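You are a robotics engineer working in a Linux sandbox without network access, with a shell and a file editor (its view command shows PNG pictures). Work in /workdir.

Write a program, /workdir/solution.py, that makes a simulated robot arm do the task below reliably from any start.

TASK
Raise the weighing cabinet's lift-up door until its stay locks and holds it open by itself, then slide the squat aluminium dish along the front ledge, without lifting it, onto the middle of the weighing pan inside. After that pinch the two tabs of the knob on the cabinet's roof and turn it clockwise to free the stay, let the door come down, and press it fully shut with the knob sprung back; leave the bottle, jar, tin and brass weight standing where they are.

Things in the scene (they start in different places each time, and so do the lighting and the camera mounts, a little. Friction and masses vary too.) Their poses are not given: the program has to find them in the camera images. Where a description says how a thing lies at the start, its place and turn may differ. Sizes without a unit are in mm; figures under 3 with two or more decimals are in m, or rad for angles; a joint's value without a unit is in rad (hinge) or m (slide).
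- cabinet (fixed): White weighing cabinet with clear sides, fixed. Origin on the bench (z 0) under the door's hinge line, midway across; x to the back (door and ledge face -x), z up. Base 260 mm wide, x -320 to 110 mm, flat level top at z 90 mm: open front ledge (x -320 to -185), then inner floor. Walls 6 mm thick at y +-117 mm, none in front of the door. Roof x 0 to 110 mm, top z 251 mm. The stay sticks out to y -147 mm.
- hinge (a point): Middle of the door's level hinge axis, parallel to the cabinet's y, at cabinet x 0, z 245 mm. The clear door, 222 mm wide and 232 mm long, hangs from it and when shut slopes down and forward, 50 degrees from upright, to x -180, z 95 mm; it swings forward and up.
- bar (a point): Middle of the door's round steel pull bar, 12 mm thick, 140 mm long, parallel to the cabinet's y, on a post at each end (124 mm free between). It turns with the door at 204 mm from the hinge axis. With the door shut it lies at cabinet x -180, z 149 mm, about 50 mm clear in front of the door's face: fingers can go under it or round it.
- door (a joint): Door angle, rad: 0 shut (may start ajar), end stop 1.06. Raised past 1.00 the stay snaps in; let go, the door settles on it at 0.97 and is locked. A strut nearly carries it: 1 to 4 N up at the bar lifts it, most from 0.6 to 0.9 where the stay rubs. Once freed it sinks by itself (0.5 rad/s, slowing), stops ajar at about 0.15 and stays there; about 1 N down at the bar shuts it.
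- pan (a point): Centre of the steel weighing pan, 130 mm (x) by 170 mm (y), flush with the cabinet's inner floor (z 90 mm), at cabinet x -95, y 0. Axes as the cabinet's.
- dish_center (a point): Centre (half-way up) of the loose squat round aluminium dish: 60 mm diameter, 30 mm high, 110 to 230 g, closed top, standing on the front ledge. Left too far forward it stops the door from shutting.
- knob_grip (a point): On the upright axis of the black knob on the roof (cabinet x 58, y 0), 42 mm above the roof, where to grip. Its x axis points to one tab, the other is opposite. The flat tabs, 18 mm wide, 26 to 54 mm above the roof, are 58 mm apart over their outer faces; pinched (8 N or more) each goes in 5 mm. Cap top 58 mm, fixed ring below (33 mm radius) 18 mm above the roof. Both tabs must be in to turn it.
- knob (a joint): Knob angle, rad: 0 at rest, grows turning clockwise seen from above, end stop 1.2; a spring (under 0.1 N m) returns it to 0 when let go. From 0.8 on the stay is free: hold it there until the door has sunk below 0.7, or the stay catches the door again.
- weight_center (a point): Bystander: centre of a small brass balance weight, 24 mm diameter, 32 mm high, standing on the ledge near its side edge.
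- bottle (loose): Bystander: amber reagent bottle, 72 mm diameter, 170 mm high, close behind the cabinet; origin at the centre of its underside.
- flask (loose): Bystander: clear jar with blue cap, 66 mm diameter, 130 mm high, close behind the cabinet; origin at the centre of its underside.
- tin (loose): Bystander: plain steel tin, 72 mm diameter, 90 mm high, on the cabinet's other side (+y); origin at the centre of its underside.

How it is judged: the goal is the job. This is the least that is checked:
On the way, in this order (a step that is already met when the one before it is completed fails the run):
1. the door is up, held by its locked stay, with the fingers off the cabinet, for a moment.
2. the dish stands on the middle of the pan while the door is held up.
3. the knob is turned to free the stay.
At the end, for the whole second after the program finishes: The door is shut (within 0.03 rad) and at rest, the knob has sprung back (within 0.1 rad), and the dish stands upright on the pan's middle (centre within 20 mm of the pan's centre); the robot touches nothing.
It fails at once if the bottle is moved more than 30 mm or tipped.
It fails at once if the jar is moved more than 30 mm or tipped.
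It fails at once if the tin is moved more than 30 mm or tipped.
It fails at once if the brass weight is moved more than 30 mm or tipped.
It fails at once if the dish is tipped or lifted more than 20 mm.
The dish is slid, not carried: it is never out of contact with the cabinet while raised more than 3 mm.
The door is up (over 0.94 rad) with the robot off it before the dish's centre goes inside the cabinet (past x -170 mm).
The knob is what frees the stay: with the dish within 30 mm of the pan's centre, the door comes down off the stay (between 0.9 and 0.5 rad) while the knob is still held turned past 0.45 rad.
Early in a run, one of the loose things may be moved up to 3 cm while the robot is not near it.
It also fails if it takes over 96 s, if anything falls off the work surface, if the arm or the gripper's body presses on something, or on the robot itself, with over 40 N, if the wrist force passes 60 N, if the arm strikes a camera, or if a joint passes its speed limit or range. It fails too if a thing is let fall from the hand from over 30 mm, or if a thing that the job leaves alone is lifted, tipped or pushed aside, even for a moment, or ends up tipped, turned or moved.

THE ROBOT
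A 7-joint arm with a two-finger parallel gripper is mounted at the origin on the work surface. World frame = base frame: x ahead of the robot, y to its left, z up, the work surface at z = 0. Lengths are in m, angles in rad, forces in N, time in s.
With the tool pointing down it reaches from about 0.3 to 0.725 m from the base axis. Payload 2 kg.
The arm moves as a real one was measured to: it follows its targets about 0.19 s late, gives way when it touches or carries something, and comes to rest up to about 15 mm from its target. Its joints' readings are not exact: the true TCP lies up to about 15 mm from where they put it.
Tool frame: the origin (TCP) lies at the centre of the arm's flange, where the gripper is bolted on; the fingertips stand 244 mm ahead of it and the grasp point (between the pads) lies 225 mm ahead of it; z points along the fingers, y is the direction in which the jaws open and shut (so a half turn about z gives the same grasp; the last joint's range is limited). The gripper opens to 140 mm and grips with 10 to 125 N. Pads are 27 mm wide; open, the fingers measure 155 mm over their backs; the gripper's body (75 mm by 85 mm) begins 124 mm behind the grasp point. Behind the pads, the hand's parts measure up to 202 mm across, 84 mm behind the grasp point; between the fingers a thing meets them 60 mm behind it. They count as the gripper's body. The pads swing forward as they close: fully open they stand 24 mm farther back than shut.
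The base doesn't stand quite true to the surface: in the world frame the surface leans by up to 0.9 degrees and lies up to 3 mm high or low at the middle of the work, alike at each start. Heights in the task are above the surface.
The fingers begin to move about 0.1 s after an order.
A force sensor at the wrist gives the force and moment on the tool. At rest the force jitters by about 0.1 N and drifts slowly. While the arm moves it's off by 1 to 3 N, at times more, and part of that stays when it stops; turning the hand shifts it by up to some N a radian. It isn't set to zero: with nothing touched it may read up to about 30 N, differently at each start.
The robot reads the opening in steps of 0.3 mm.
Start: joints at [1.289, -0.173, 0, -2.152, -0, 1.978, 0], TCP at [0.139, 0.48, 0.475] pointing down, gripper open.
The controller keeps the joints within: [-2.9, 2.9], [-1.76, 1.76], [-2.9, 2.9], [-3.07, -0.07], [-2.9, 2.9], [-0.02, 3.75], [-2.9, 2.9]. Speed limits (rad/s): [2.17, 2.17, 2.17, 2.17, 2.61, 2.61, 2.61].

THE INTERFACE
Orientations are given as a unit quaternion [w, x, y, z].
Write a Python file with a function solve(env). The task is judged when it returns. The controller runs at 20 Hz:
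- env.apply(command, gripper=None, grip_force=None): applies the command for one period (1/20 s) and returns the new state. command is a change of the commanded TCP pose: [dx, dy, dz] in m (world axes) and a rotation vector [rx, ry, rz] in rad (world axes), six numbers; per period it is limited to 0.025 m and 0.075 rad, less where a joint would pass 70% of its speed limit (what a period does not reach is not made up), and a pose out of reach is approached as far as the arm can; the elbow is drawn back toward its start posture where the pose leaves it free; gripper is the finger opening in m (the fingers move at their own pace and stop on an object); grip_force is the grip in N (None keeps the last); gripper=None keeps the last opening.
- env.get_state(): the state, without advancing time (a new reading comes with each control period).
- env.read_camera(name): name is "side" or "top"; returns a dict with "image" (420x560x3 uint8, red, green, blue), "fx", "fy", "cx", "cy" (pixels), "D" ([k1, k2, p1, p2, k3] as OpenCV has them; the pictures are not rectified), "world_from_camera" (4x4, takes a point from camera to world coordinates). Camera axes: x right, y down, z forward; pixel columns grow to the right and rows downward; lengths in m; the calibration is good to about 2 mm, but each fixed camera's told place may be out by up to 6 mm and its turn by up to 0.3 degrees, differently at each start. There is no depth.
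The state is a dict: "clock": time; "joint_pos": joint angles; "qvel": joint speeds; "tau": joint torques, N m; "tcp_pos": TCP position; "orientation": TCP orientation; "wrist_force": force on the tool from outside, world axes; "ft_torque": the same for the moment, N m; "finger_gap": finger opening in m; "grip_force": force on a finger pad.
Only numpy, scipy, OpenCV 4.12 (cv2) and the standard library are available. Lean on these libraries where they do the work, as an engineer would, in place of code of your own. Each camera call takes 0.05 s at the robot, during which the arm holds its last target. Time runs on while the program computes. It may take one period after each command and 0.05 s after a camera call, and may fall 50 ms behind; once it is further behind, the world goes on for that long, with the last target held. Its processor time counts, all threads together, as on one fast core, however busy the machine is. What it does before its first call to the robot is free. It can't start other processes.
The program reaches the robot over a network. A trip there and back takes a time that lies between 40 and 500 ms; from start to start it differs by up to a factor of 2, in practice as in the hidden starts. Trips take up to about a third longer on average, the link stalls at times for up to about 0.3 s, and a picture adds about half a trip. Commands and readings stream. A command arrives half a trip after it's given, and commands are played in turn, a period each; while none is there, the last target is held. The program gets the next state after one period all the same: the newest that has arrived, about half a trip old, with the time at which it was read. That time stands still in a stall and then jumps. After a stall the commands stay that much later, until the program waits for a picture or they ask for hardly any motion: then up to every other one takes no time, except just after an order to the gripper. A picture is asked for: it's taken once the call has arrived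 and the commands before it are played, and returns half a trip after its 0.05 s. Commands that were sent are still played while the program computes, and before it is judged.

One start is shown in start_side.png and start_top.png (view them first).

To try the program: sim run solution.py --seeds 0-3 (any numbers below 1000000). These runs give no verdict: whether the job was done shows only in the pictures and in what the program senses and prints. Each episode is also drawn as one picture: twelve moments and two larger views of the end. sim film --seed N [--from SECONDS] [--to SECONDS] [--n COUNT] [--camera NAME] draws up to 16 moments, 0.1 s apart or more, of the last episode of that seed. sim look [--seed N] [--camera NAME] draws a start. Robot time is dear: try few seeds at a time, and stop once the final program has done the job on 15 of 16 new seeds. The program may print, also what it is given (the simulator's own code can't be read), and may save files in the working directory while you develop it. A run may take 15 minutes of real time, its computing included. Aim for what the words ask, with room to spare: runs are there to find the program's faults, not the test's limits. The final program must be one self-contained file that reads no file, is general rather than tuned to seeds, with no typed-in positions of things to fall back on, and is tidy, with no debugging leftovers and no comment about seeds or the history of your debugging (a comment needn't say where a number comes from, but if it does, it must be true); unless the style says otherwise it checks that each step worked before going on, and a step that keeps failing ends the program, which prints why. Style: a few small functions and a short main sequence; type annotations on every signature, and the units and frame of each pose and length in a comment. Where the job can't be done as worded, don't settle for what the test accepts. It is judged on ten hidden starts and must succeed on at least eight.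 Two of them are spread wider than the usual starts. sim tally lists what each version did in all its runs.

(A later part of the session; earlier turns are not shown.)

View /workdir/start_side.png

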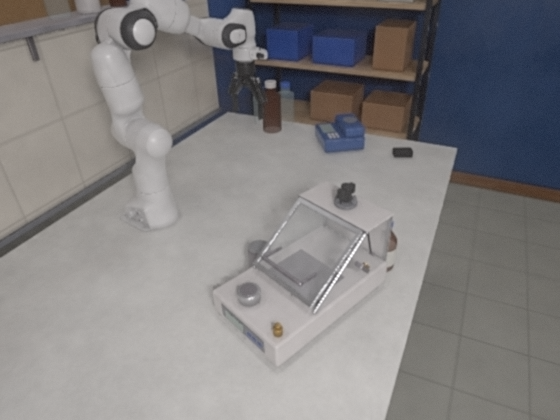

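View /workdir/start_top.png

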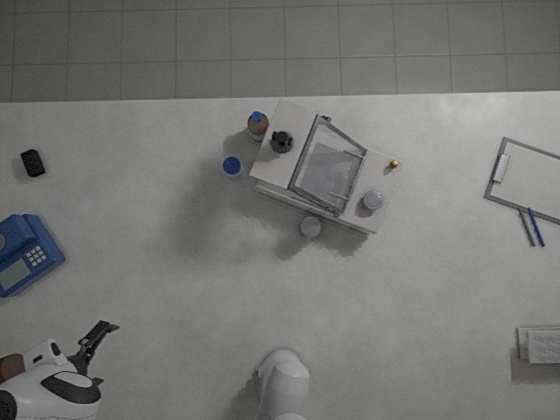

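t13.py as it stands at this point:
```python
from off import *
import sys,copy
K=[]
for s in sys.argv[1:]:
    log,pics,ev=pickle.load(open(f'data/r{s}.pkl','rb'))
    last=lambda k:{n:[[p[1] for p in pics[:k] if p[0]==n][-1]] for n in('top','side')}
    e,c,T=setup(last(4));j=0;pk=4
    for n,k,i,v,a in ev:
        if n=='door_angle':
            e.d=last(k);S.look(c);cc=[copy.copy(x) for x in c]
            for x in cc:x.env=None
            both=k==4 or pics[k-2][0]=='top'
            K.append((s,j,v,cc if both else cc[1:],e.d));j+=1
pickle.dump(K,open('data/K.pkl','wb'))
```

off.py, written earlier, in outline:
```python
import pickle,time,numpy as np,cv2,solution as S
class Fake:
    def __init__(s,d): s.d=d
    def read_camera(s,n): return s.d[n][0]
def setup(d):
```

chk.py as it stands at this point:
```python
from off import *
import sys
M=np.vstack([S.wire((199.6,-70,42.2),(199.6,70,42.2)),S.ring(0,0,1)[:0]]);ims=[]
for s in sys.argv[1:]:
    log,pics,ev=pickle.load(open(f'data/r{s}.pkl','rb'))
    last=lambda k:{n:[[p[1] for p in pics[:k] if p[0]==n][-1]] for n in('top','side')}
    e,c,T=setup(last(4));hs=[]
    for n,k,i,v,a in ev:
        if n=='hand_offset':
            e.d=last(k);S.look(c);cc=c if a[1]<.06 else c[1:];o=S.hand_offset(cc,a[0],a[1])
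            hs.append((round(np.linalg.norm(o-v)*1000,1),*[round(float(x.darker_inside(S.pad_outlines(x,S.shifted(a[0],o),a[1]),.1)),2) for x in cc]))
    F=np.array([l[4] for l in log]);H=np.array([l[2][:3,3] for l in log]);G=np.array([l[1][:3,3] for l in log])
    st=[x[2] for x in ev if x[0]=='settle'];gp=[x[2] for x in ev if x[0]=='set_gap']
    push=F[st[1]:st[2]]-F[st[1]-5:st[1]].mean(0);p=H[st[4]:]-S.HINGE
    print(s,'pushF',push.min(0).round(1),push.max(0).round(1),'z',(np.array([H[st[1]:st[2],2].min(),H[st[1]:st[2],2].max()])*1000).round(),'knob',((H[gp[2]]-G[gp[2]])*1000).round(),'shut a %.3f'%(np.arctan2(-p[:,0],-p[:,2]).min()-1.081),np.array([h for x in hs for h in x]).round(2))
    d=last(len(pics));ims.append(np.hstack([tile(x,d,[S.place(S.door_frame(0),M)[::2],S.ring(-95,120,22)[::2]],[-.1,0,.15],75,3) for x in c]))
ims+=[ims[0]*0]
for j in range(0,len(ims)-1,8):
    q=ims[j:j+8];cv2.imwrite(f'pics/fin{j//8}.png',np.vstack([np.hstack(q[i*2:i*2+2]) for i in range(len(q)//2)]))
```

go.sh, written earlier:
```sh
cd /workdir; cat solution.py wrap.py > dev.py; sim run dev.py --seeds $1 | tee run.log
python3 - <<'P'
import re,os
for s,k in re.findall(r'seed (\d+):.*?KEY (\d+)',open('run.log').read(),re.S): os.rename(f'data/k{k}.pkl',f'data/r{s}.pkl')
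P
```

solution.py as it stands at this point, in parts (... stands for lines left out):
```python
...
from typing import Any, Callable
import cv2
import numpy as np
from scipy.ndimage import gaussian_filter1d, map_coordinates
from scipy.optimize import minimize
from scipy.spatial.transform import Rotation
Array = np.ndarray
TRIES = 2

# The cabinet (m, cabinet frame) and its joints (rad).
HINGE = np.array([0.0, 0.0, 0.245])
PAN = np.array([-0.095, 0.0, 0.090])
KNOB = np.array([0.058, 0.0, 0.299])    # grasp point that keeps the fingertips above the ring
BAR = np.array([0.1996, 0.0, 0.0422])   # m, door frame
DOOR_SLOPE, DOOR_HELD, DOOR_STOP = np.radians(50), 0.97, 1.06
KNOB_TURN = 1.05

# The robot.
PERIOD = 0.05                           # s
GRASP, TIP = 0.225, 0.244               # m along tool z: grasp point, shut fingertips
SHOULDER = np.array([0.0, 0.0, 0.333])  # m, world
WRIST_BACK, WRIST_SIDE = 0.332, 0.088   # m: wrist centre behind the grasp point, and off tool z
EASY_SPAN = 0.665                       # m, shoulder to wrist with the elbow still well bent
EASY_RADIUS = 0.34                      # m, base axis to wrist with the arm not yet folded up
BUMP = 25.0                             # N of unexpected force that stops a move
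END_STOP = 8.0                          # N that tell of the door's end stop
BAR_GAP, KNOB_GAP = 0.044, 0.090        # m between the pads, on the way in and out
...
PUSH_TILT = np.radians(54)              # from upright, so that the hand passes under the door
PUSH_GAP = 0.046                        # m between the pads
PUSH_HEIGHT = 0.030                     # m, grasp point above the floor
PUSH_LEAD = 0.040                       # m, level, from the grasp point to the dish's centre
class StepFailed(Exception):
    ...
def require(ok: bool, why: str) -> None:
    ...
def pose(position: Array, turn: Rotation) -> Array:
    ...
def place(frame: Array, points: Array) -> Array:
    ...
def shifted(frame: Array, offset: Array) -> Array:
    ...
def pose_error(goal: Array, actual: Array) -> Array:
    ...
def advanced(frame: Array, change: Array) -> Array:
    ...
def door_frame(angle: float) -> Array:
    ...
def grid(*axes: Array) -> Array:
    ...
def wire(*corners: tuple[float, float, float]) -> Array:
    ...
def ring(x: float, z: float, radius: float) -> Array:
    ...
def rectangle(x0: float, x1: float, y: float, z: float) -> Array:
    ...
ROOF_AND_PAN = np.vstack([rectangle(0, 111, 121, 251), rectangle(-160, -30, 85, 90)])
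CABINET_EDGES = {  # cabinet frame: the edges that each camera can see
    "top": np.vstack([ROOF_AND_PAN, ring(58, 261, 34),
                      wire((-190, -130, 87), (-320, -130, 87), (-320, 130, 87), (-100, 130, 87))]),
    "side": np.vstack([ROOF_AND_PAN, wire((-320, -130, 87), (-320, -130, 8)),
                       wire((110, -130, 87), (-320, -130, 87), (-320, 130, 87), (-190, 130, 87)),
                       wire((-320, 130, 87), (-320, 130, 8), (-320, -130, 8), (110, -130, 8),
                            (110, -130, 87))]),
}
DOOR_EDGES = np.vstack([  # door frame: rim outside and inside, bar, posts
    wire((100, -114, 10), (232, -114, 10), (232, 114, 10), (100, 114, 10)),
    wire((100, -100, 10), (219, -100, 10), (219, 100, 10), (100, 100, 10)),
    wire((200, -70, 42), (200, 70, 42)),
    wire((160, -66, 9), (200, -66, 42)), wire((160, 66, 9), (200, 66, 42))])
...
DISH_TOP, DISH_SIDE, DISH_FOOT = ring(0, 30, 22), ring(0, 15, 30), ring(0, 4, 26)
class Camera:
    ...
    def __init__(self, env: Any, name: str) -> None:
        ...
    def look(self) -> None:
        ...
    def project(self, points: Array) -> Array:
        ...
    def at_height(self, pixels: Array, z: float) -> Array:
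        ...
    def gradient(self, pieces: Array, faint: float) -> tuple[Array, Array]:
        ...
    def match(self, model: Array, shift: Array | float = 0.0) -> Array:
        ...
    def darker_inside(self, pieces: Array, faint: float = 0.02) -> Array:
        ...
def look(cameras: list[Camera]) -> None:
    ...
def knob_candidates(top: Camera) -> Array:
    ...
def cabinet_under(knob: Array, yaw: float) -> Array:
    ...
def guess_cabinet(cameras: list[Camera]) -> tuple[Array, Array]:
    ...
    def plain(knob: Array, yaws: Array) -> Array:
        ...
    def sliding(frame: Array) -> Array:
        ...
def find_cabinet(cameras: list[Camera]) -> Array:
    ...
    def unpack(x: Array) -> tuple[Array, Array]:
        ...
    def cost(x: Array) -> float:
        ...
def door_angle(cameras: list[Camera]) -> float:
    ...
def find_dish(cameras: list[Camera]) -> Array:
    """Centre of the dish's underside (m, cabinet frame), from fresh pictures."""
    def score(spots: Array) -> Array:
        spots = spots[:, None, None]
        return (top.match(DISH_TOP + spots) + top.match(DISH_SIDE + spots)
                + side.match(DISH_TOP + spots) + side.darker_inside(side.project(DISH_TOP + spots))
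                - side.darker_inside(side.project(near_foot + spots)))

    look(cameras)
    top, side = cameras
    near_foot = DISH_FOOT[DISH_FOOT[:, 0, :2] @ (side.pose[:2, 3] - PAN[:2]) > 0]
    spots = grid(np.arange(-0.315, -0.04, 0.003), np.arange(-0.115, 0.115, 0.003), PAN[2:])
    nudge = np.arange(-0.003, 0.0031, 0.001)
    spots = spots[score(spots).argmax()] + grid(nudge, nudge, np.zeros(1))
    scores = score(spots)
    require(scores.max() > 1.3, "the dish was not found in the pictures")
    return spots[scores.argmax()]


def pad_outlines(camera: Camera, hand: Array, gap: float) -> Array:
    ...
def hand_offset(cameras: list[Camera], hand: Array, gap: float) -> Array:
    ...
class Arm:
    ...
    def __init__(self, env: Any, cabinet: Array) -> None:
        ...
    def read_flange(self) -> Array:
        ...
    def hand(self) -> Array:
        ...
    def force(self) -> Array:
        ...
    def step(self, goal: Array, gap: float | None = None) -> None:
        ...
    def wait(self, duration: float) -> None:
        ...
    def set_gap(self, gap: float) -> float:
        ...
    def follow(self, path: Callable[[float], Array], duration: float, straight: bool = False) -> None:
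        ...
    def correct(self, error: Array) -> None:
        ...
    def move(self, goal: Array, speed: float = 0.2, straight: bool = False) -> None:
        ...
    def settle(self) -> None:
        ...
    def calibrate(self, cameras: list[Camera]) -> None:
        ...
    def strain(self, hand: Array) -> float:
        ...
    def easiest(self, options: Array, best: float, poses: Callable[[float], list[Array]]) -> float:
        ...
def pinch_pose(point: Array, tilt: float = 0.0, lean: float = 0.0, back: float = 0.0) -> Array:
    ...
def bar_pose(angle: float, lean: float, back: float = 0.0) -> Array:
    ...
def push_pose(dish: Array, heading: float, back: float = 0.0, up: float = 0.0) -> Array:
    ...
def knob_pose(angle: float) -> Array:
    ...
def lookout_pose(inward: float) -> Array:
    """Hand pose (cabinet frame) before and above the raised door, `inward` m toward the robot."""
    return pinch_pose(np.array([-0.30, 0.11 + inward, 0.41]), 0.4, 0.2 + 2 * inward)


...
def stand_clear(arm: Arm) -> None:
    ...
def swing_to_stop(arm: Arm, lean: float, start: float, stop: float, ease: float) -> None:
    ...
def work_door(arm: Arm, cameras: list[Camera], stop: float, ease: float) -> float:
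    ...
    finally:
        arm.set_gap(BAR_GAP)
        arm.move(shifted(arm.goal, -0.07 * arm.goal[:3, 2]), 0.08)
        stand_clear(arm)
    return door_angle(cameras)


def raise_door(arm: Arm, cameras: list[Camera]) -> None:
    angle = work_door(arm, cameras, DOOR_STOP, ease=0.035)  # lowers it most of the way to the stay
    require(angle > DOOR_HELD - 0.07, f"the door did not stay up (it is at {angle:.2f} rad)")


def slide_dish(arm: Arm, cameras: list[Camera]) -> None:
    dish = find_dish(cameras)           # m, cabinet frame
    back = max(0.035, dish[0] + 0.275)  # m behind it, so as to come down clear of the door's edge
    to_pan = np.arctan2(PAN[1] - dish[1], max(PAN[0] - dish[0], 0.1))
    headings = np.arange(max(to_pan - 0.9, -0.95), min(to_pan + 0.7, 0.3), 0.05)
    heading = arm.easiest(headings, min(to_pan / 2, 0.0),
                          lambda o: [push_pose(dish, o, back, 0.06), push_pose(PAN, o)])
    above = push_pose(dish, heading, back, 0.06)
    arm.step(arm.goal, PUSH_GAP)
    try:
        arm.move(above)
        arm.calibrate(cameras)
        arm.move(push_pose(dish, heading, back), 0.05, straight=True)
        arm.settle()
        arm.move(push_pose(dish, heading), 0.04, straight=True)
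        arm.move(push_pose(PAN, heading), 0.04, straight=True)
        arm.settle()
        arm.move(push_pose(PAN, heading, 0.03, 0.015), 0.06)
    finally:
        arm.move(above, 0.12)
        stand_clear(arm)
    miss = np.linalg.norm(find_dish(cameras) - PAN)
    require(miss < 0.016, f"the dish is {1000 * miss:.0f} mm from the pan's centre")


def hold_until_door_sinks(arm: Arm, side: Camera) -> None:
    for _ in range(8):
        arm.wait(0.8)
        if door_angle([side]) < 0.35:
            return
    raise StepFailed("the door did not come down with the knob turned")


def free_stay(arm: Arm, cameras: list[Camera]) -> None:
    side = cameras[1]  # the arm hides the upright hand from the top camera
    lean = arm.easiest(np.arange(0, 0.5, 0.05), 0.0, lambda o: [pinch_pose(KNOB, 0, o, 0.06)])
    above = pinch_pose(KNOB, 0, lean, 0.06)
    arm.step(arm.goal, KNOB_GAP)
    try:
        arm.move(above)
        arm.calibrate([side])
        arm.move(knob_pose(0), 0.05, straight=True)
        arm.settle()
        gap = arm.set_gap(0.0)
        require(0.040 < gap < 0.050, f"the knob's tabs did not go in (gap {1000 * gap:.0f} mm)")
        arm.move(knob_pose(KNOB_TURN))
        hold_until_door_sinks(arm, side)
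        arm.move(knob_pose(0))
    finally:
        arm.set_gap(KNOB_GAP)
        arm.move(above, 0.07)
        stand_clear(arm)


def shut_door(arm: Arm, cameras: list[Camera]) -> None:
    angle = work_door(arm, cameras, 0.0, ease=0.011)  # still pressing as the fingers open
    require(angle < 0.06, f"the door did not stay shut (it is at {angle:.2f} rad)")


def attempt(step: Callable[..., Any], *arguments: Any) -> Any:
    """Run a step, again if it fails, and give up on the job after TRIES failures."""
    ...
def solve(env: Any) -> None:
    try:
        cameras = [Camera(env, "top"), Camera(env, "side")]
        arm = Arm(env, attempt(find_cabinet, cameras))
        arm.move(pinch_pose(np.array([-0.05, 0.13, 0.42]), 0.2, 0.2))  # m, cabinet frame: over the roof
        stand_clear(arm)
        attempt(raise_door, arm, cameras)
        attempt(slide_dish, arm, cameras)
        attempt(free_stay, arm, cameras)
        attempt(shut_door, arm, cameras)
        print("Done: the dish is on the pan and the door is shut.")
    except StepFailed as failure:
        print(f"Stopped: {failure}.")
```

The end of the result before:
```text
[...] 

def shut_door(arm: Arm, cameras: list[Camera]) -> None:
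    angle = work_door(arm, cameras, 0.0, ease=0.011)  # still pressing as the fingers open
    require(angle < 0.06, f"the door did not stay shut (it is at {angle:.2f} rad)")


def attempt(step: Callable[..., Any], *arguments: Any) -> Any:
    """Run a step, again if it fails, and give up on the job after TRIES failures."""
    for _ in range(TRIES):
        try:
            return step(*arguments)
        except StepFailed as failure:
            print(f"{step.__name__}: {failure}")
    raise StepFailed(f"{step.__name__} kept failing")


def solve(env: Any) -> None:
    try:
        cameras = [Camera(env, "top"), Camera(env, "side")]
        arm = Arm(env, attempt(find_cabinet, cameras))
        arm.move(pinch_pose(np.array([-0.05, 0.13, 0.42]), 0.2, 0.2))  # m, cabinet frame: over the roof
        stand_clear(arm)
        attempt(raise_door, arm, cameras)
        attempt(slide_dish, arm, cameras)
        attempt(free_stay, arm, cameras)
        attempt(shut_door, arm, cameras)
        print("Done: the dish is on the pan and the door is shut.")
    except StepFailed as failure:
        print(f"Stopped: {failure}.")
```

```bash
cd /workdir; python3 t13.py 1 6 11 12 2 5 8 9 100 101 102 103 104 105; cat > t20.py <<'E'
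from off import *
from scipy.ndimage import gaussian_filter1d as gf
K=pickle.load(open('data/K.pkl','rb'));A=np.arange(-0.04,.4,.01)
M=np.array([S.place(S.door_frame(a),S.DOOR_EDGES) for a in A])
SC={(s,j):np.array([x.match(M) for x in c]) for s,j,v,c,d in K};seeds=[s for s,j in SC if j==4]
for w in((0,0),(0,.5),(0,1),(.5,.5),(1,1)):
  for j in(3,4): print(w,j,np.array([A[gf((SC[s,j]-np.array(w)[:,None]*SC[s,1]).sum(0),1.5).argmax()] for s in seeds]).round(2))
w=S.wire
for nm,E in dict(barposts=S.DOOR_EDGES[-29:],rods=np.vstack([S.DOOR_EDGES]+[w((160+d,k*66+e,9),(200+d,k*66+e,42)) for k in(-1,1) for d,e in((0,4),(0,-4))]+[w((200+d,-70,42+e),(200+d,70,42+e)) for d,e in((4,4),(-4,-4))])).items():
  M=np.array([S.place(S.door_frame(a),E) for a in A])
  for j in(0,3,4): print(nm,j,np.array([A[gf(sum(x.match(M) for x in c),1.5).argmax()] for s,jj,v,c,d in K if jj==j]).round(2))
E
python3 t20.py
```

```text
(0, 0) 3 [0.13 0.13 0.15 0.14 0.14 0.1  0.16 0.09 0.1  0.15 0.14 0.11 0.14 0.04]
(0, 0) 4 [ 0.   -0.03  0.01  0.    0.   -0.01 -0.01 -0.01  0.04 -0.03  0.   -0.01  0.    0.01]
(0, 0.5) 3 [0.13 0.13 0.15 0.15 0.14 0.11 0.17 0.09 0.1  0.15 0.14 0.11 0.15 0.12]
(0, 0.5) 4 [-0.01 -0.02  0.01  0.    0.06 -0.01 -0.01 -0.02  0.05  0.    0.   -0.01  0.    0.01]
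(0, 1) 3 [0.13 0.13 0.15 0.15 0.15 0.11 0.17 0.09 0.1  0.15 0.15 0.11 0.15 0.12]
(0, 1) 4 [-0.01  0.1   0.01  0.06  0.06  0.06 -0.01 -0.02  0.05  0.    0.    0.    0.    0.11]
(0.5, 0.5) 3 [0.12 0.   0.14 0.15 0.15 0.11 0.18 0.15 0.1  0.15 0.14 0.11 0.15 0.12]
(0.5, 0.5) 4 [ 0.   -0.02  0.01 -0.01 -0.01 -0.02 -0.01 -0.02  0.04  0.    0.    0.    0.    0.1 ]
(1, 1) 3 [0.12 0.   0.13 0.15 0.15 0.11 0.19 0.16 0.09 0.15 0.17 0.1  0.15 0.12]
(1, 1) 4 [-0.01 -0.02  0.01 -0.01 -0.01 -0.02  0.1  -0.04  0.04  0.    0.    0.    0.16  0.11]
barposts 0 [ 0.18 -0.04  0.03 -0.01  0.03 -0.02  0.    0.1   0.02  0.07  0.07 -0.01  0.01 -0.01]
barposts 3 [ 0.13 -0.01  0.16  0.05  0.14  0.06  0.16  0.14  0.06  0.14  0.12  0.11  0.11  0.1 ]
barposts 4 [-0.04 -0.01  0.   -0.02  0.    0.04  0.01 -0.02 -0.01 -0.01 -0.01 -0.04 -0.02 -0.04]
rods 0 [ 0.13  0.1   0.06  0.    0.02  0.05 -0.03  0.11  0.09  0.1   0.09 -0.02  0.12 -0.04]
rods 3 [0.13 0.12 0.14 0.1  0.13 0.11 0.15 0.09 0.11 0.15 0.13 0.1  0.14 0.04]
rods 4 [ 0.01  0.04  0.01 -0.01  0.05 -0.01 -0.02  0.03  0.04  0.    0.   -0.04  0.02  0.01]
```

```bash
cd /workdir; python3 - <<'E'
s=open('solution.py').read()
def rep(a,b):
    global s
    assert a in s,a; s=s.replace(a,b)
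rep('''def slide_dish(arm: Arm, cameras: list[Camera]) -> None:
''','''def slide_dish(arm: Arm, cameras: list[Camera]) -> float:
    """Push the dish onto the pan; returns how far (m) from the pan's centre it is then seen."""
''')
rep('''mm from the pan's centre")
''','''mm from the pan's centre")
    return float(miss)
''')
rep('''def shut_door(arm: Arm, cameras: list[Camera]) -> None:
''','''def shut_door(arm: Arm, cameras: list[Camera]) -> float:
    """Press the door against its seat; returns the angle at which it is then seen."""
''')
rep('''did not stay shut (it is at {angle:.2f} rad)")
''','''did not stay shut (it is at {angle:.2f} rad)")
    return angle
''')
rep('''def raise_door(arm: Arm, cameras: list[Camera]) -> None:
''','''def raise_door(arm: Arm, cameras: list[Camera]) -> None:
    """Lift the door to its end stop and leave it on the stay."""
''')
rep('''def free_stay(arm: Arm, cameras: list[Camera]) -> None:
''','''def free_stay(arm: Arm, cameras: list[Camera]) -> None:
    """Pinch the knob's tabs, hold it turned until the door is down, and turn it back."""
''')
rep('        attempt(slide_dish','        miss = attempt(slide_dish')
rep('        attempt(shut_door','        angle = attempt(shut_door')
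rep('print("Done: the dish is on the pan and the door is shut.")','''print(f"Done: dish {1000 * miss:.0f} mm from the pan's centre, door at {angle:.2f} rad.")''')
rep('''    spots = grid(np.arange(-0.315''','''    # Search the whole of the ledge and the pan, then more finely about the best spot.
    spots = grid(np.arange(-0.315''')
rep('''        arm.move(pinch_pose(np.array([-0.05, 0.13, 0.42]), 0.2, 0.2))  # m, cabinet frame: over the roof
''','''        arm.move(pinch_pose(OVERHEAD, 0.2, 0.2))
''')
rep('np.array([-0.30, 0.11 + inward, 0.41])','LOOKOUT + [0, inward, 0]')
rep('KNOB_TURN = 1.05\n','''KNOB_TURN = 1.05

# Way points of the grasp point (m, cabinet frame).
OVERHEAD = np.array([-0.05, 0.13, 0.42])  # passes over the roof and the knob
LOOKOUT = np.array([-0.30, 0.11, 0.41])   # in front of the raised door and above it
''')
open('solution.py','w').write(s)
E
sim run solution.py --seeds 2000-2003
```

```text
seed 2000: ran (62.57 s, 1.32 s of it while the program computed)
  peaks (forces smoothed over 0.04 s; joint_speed as a share of its limit): {'wrist_N': 11.9, 'joint_speed': 0.39}
  printed:
    Done: dish 10 mm from the pan's centre, door at -0.02 rad.
seed 2001: ran (63.79 s, 1.3 s of it while the program computed)
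  peaks (forces smoothed over 0.04 s; joint_speed as a share of its limit): {'wrist_N': 12.05, 'joint_speed': 0.57}
  printed:
    Done: dish 4 mm from the pan's centre, door at -0.02 rad.
seed 2002: ran (59.87 s, 1.43 s of it while the program computed)
  peaks (forces smoothed over 0.04 s; joint_speed as a share of its limit): {'wrist_N': 13.22, 'joint_speed': 0.43}
  printed:
    Done: dish 6 mm from the pan's centre, door at 0.01 rad.
seed 2003: ran (62.46 s, 1.42 s of it while the program computed)
  peaks (forces smoothed over 0.04 s; joint_speed as a share of its limit): {'wrist_N': 11.28, 'joint_speed': 0.45}
  printed:
    Done: dish 1 mm from the pan's centre, door at 0.01 rad.
seed 2000 drawn, picture: /workdir/pics/film_42_2000.png
seed 2001 drawn, picture: /workdir/pics/film_42_2001.png
seed 2002 drawn, picture: /workdir/pics/film_42_2002.png
seed 2003 drawn, picture: /workdir/pics/film_42_2003.png
4 run
```

```bash
cd /workdir; sim run solution.py --seeds 2004-2009 | grep -v drawn;  sim run solution.py --seeds 2010-2015 | grep -v drawn; sim tally | tail -3; python3 - <<'E'
import cv2,glob,numpy as np
ims=[]
for s in range(2000,2016):
    im=cv2.imread(sorted(glob.glob(f'pics/film_*_{s}.png'))[-1])[675:]
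    t=np.hstack([im[70:290,200:460],im[170:390,820:1060]]);t=cv2.resize(t,None,fx=1.8,fy=1.8,interpolation=cv2.INTER_CUBIC);cv2.putText(t,str(s),(5,20),0,.7,(0,255,255),2);ims.append(t)
for j in(0,1): cv2.imwrite(f'pics/end{j}.png',np.vstack([np.hstack(ims[j*8+i*2:j*8+i*2+2]) for i in range(4)]))
E
```

View /workdir/pics/end0.png

View /workdir/pics/end1.png

```text
seed 2004: ran (64.23 s, 1.43 s of it while the program computed)
  peaks (forces smoothed over 0.04 s; joint_speed as a share of its limit): {'wrist_N': 12.12, 'joint_speed': 0.39}
  printed:
    Done: dish 3 mm from the pan's centre, door at -0.01 rad.
seed 2005: ran (60.92 s, 1.32 s of it while the program computed)
  peaks (forces smoothed over 0.04 s; joint_speed as a share of its limit): {'wrist_N': 11.71, 'joint_speed': 0.39}
  printed:
    Done: dish 2 mm from the pan's centre, door at -0.01 rad.
seed 2006: ran (64.63 s, 1.55 s of it while the program computed)
  peaks (forces smoothed over 0.04 s; joint_speed as a share of its limit): {'wrist_N': 9.92, 'joint_speed': 0.38}
  printed:
    Done: dish 0 mm from the pan's centre, door at -0.04 rad.
seed 2007: ran (63.25 s, 1.36 s of it while the program computed)
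  peaks (forces smoothed over 0.04 s; joint_speed as a share of its limit): {'wrist_N': 12.68, 'joint_speed': 0.39}
  printed:
    Done: dish 11 mm from the pan's centre, door at 0.00 rad.
seed 2008: ran (66.78 s, 1.3 s of it while the program computed)
  peaks (forces smoothed over 0.04 s; joint_speed as a share of its limit): {'wrist_N': 11.12, 'joint_speed': 0.42}
  printed:
    Done: dish 3 mm from the pan's centre, door at 0.00 rad.
seed 2009: ran (65.08 s, 1.32 s of it while the program computed)
  peaks (forces smoothed over 0.04 s; joint_speed as a share of its limit): {'wrist_N': 11.67, 'joint_speed': 0.45}
  printed:
    Done: dish 2 mm from the pan's centre, door at 0.01 rad.
6 run
seed 2010: ran (64.88 s, 1.43 s of it while the program computed)
  peaks (forces smoothed over 0.04 s; joint_speed as a share of its limit): {'wrist_N': 12.28, 'joint_speed': 0.47}
  printed:
    Done: dish 4 mm from the pan's centre, door at 0.02 rad.
seed 2011: ran (70.98 s, 1.61 s of it while the program computed)
  peaks (forces smoothed over 0.04 s; joint_speed as a share of its limit): {'wrist_N': 14.16, 'joint_speed': 0.39}
  printed:
    shut_door: the door did not stay shut (it is at 0.06 rad)
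    shut_door: the door did not stay shut (it is at 0.07 rad)
    Stopped: shut_door kept failing.
seed 2012: ran (63.4 s, 1.37 s of it while the program computed)
  peaks (forces smoothed over 0.04 s; joint_speed as a share of its limit): {'wrist_N': 11.79, 'joint_speed': 0.39}
  printed:
    Done: dish 4 mm from the pan's centre, door at -0.04 rad.
seed 2013: ran (63.46 s, 1.38 s of it while the program computed)
  peaks (forces smoothed over 0.04 s; joint_speed as a share of its limit): {'wrist_N': 9.27, 'joint_speed': 0.38}
  printed:
    Done: dish 4 mm from the pan's centre, door at 0.02 rad.
seed 2014: ran (63.13 s, 1.42 s of it while the program computed)
  peaks (forces smoothed over 0.04 s; joint_speed as a share of its limit): {'wrist_N': 12.38, 'joint_speed': 0.38}
  printed:
    Done: dish 8 mm from the pan's centre, door at 0.01 rad.
seed 2015: ran (63.0 s, 1.32 s of it while the program computed)
  peaks (forces smoothed over 0.04 s; joint_speed as a share of its limit): {'wrist_N': 11.46, 'joint_speed': 0.39}
  printed:
    Done: dish 3 mm from the pan's centre, door at 0.01 rad.
6 run
version 7, dev.py: 6 runs, on seeds 8,12,100-103; peak wrist force 13 N, highest fall 0 mm, largest shift of a thing to be left alone 0 mm
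version 8, dev.py: 3 runs, on seeds 101,104-105; peak wrist force 13 N, highest fall 0 mm, largest shift of a thing to be left alone 0 mm
version 9, solution.py as it stands: 16 runs, on seeds 2000-2015; peak wrist force 14 N, highest fall 0 mm, largest shift of a thing to be left alone 0 mm
```

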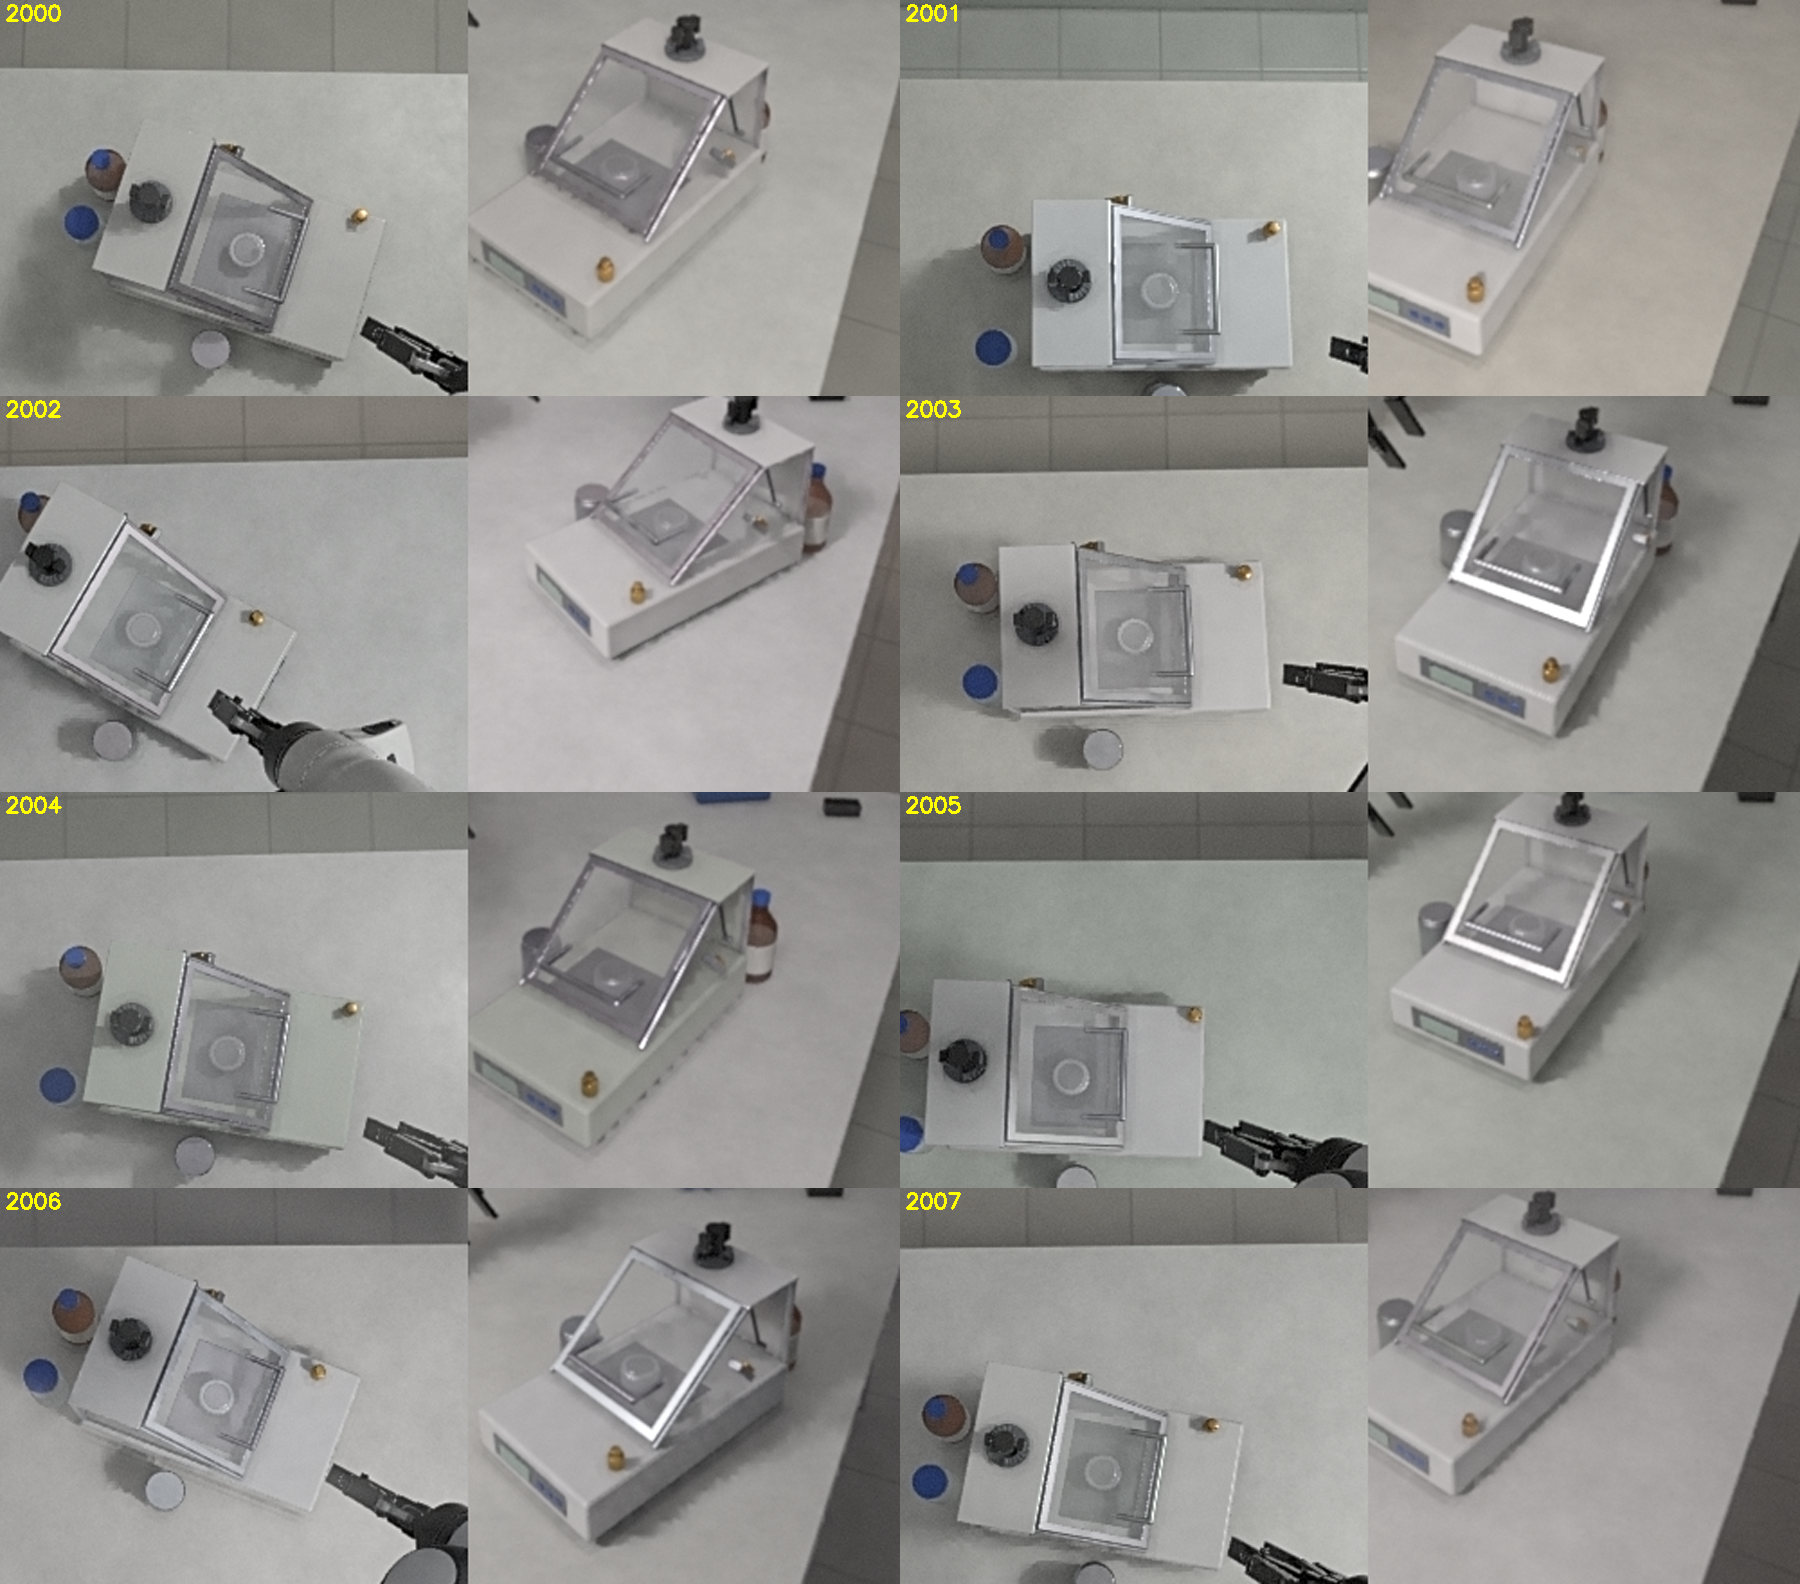

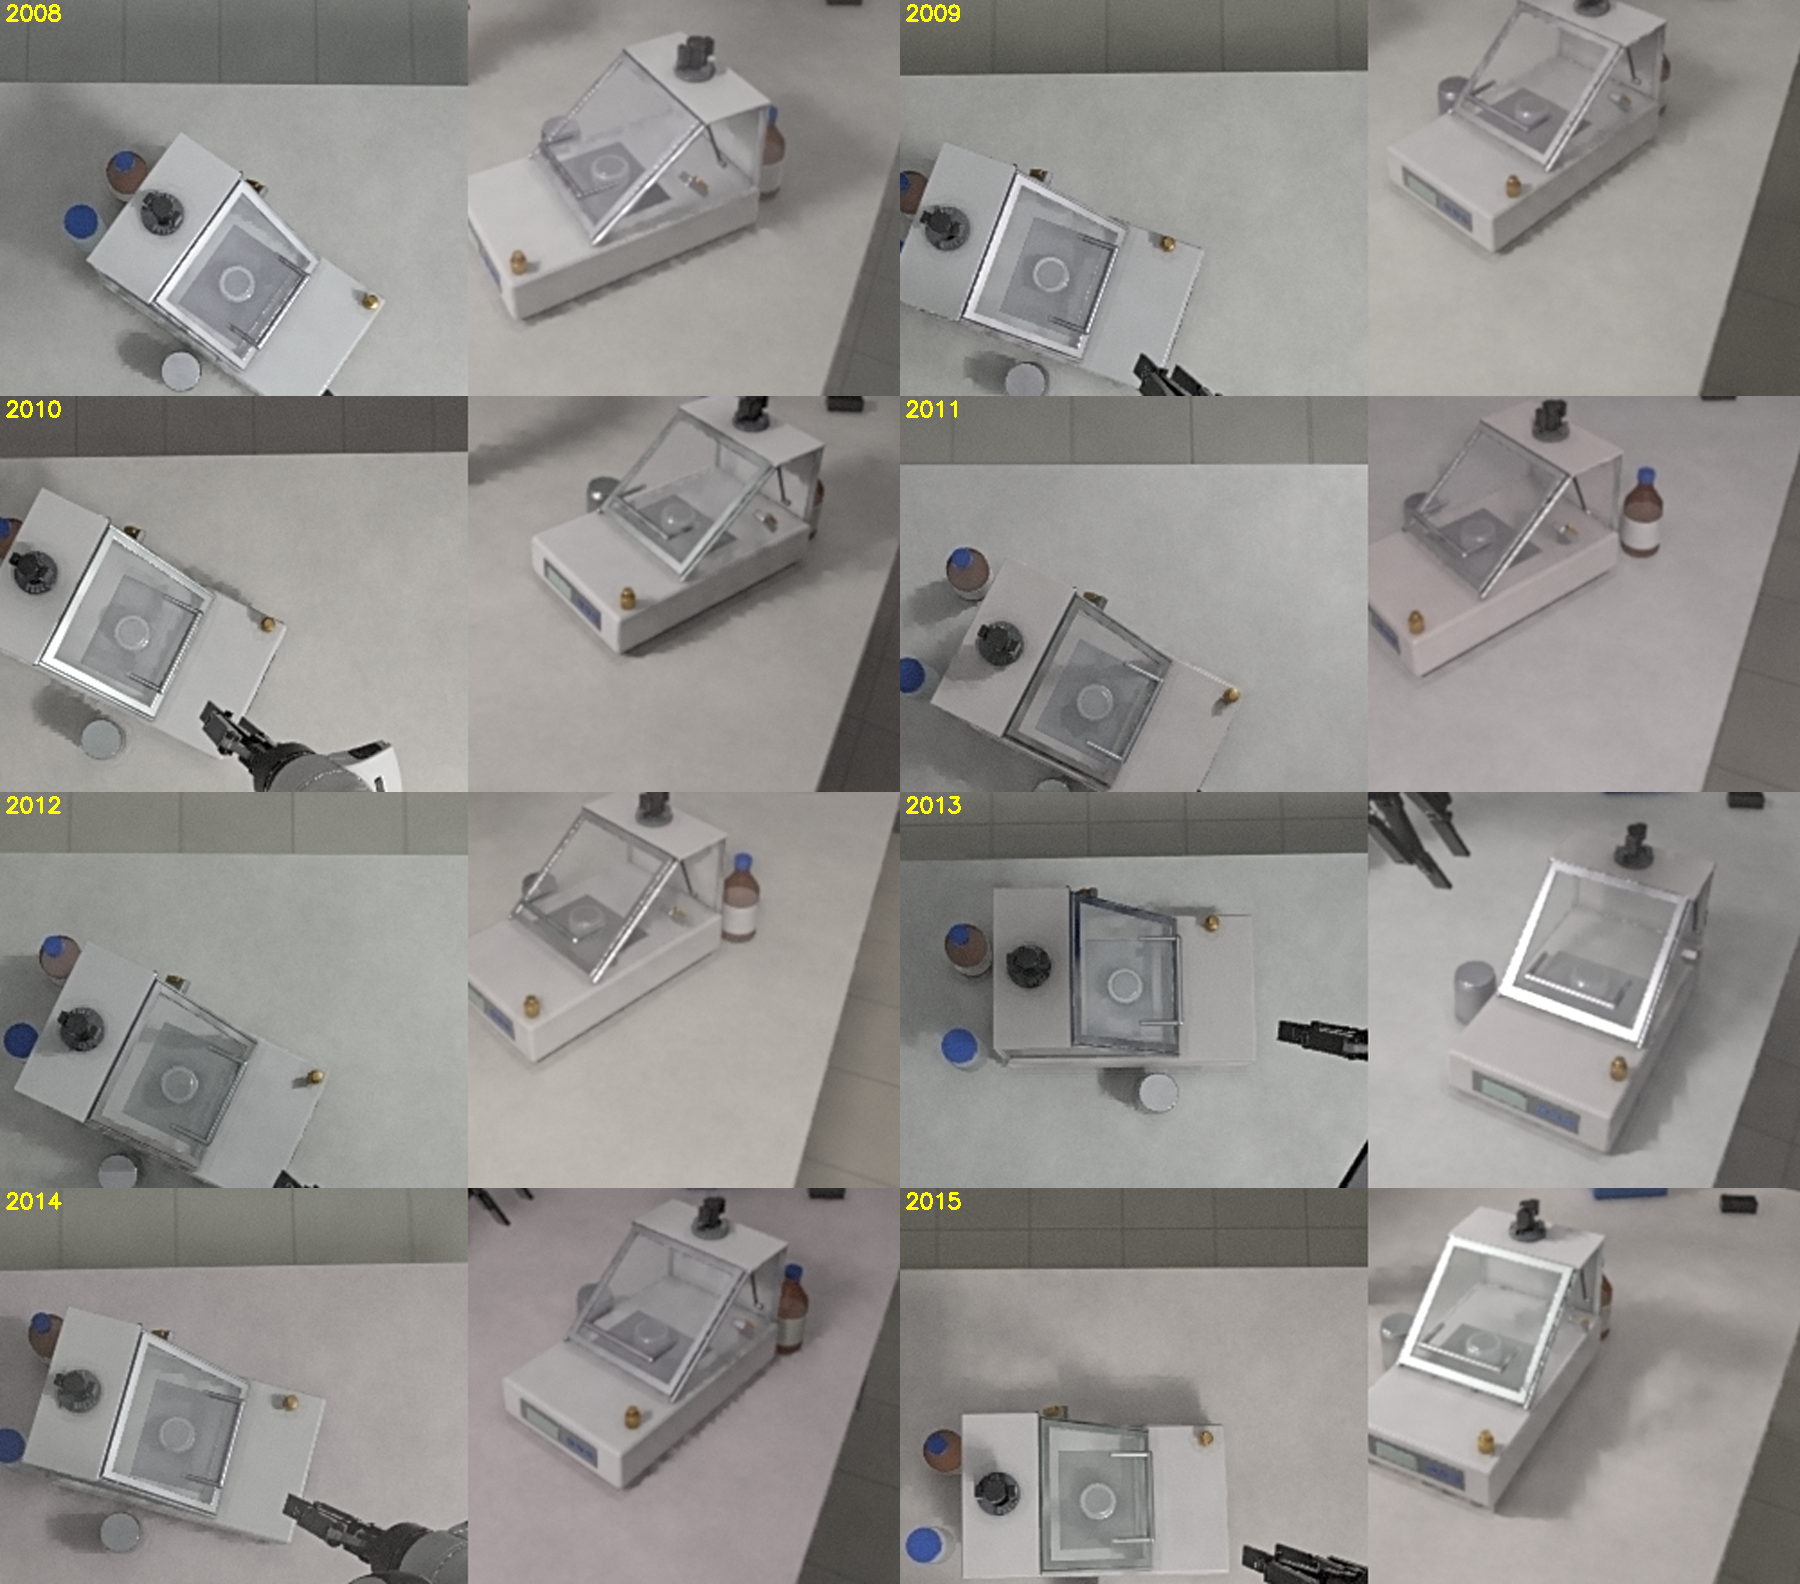

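```bash
cd /workdir; bash go.sh 2011 | grep -e door -e Stopped -e dish; python3 chk.py 2011; python3 - <<'E'
from off import *
log,pics,ev=pickle.load(open('data/r2011.pkl','rb'))
last=lambda k:{n:[[p[1] for p in pics[:k] if p[0]==n][-1]] for n in('top','side')}
e,c,T=setup(last(4));M=S.wire((199.6,-70,42.2),(199.6,70,42.2));da=[x for x in ev if x[0]=='door_angle']
for x in [x for x in ev if x[0]=='set_gap'][4:]:
    p=log[x[2]-12][2][:3,3]-S.HINGE if x[3]>.03 else log[x[2]-1][2][:3,3]-S.HINGE;print(round(x[3],3),round(np.arctan2(-p[0],-p[2])-1.081,3))
cv2.imwrite('pics/z.png',np.vstack([np.hstack([tile(x,last(k),[S.place(S.door_frame(0),M)],[-.16,0,.14],48,5) for k in (da[3][1],len(pics))]) for x in c]))
E
```

View /workdir/pics/z.png

```text
    5.9 door_angle 0.08
    20.0 door_angle 0.97
    20.0 raise_door 
    20.6 find_dish [-0.246  0.02   0.09 ]
    36.3 find_dish [-0.102  0.002  0.09 ]
    36.3 slide_dish 0.0073
    44.4 door_angle 0.26
    49.8 door_angle 0.14
    59.8 door_angle 0.06
    59.8 shut_door FAILED the door did not stay shut (it is at 0.06 rad)
    shut_door: the door did not stay shut (it is at 0.06 rad)
    60.2 door_angle 0.06
    69.8 door_angle 0.06
    69.8 shut_door FAILED the door did not stay shut (it is at 0.06 rad)
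    shut_door: the door did not stay shut (it is at 0.06 rad)
    Stopped: shut_door kept failing.
2011 pushF [-1.9 -0.4 -0.8] [0.7 1.5 1.5] z [115. 122.] knob [-1. -0.  2.] shut a -0.053 [0.   0.62 0.52 0.   0.78 0.62 0.   0.68 0.   0.66 0.5  0.   0.71 0.51]
0.01 0.096
0.044 -0.046
0.01 0.026
0.044 0.02
```

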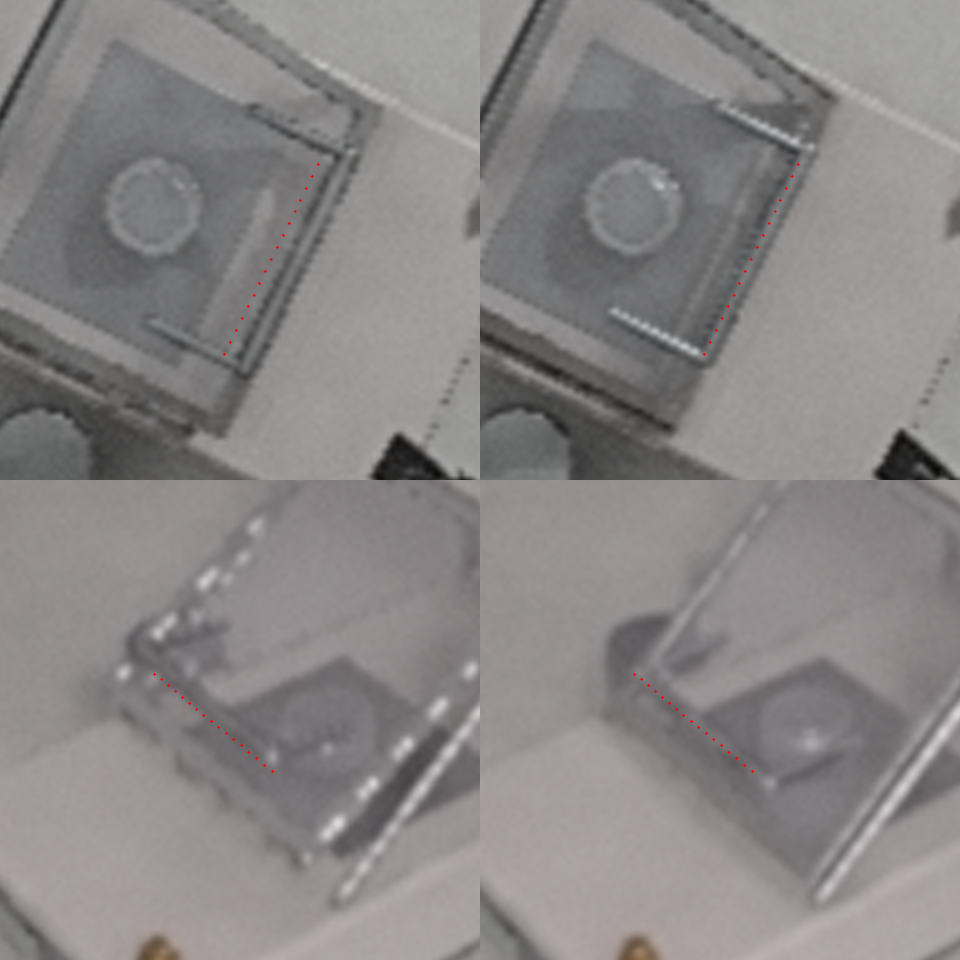

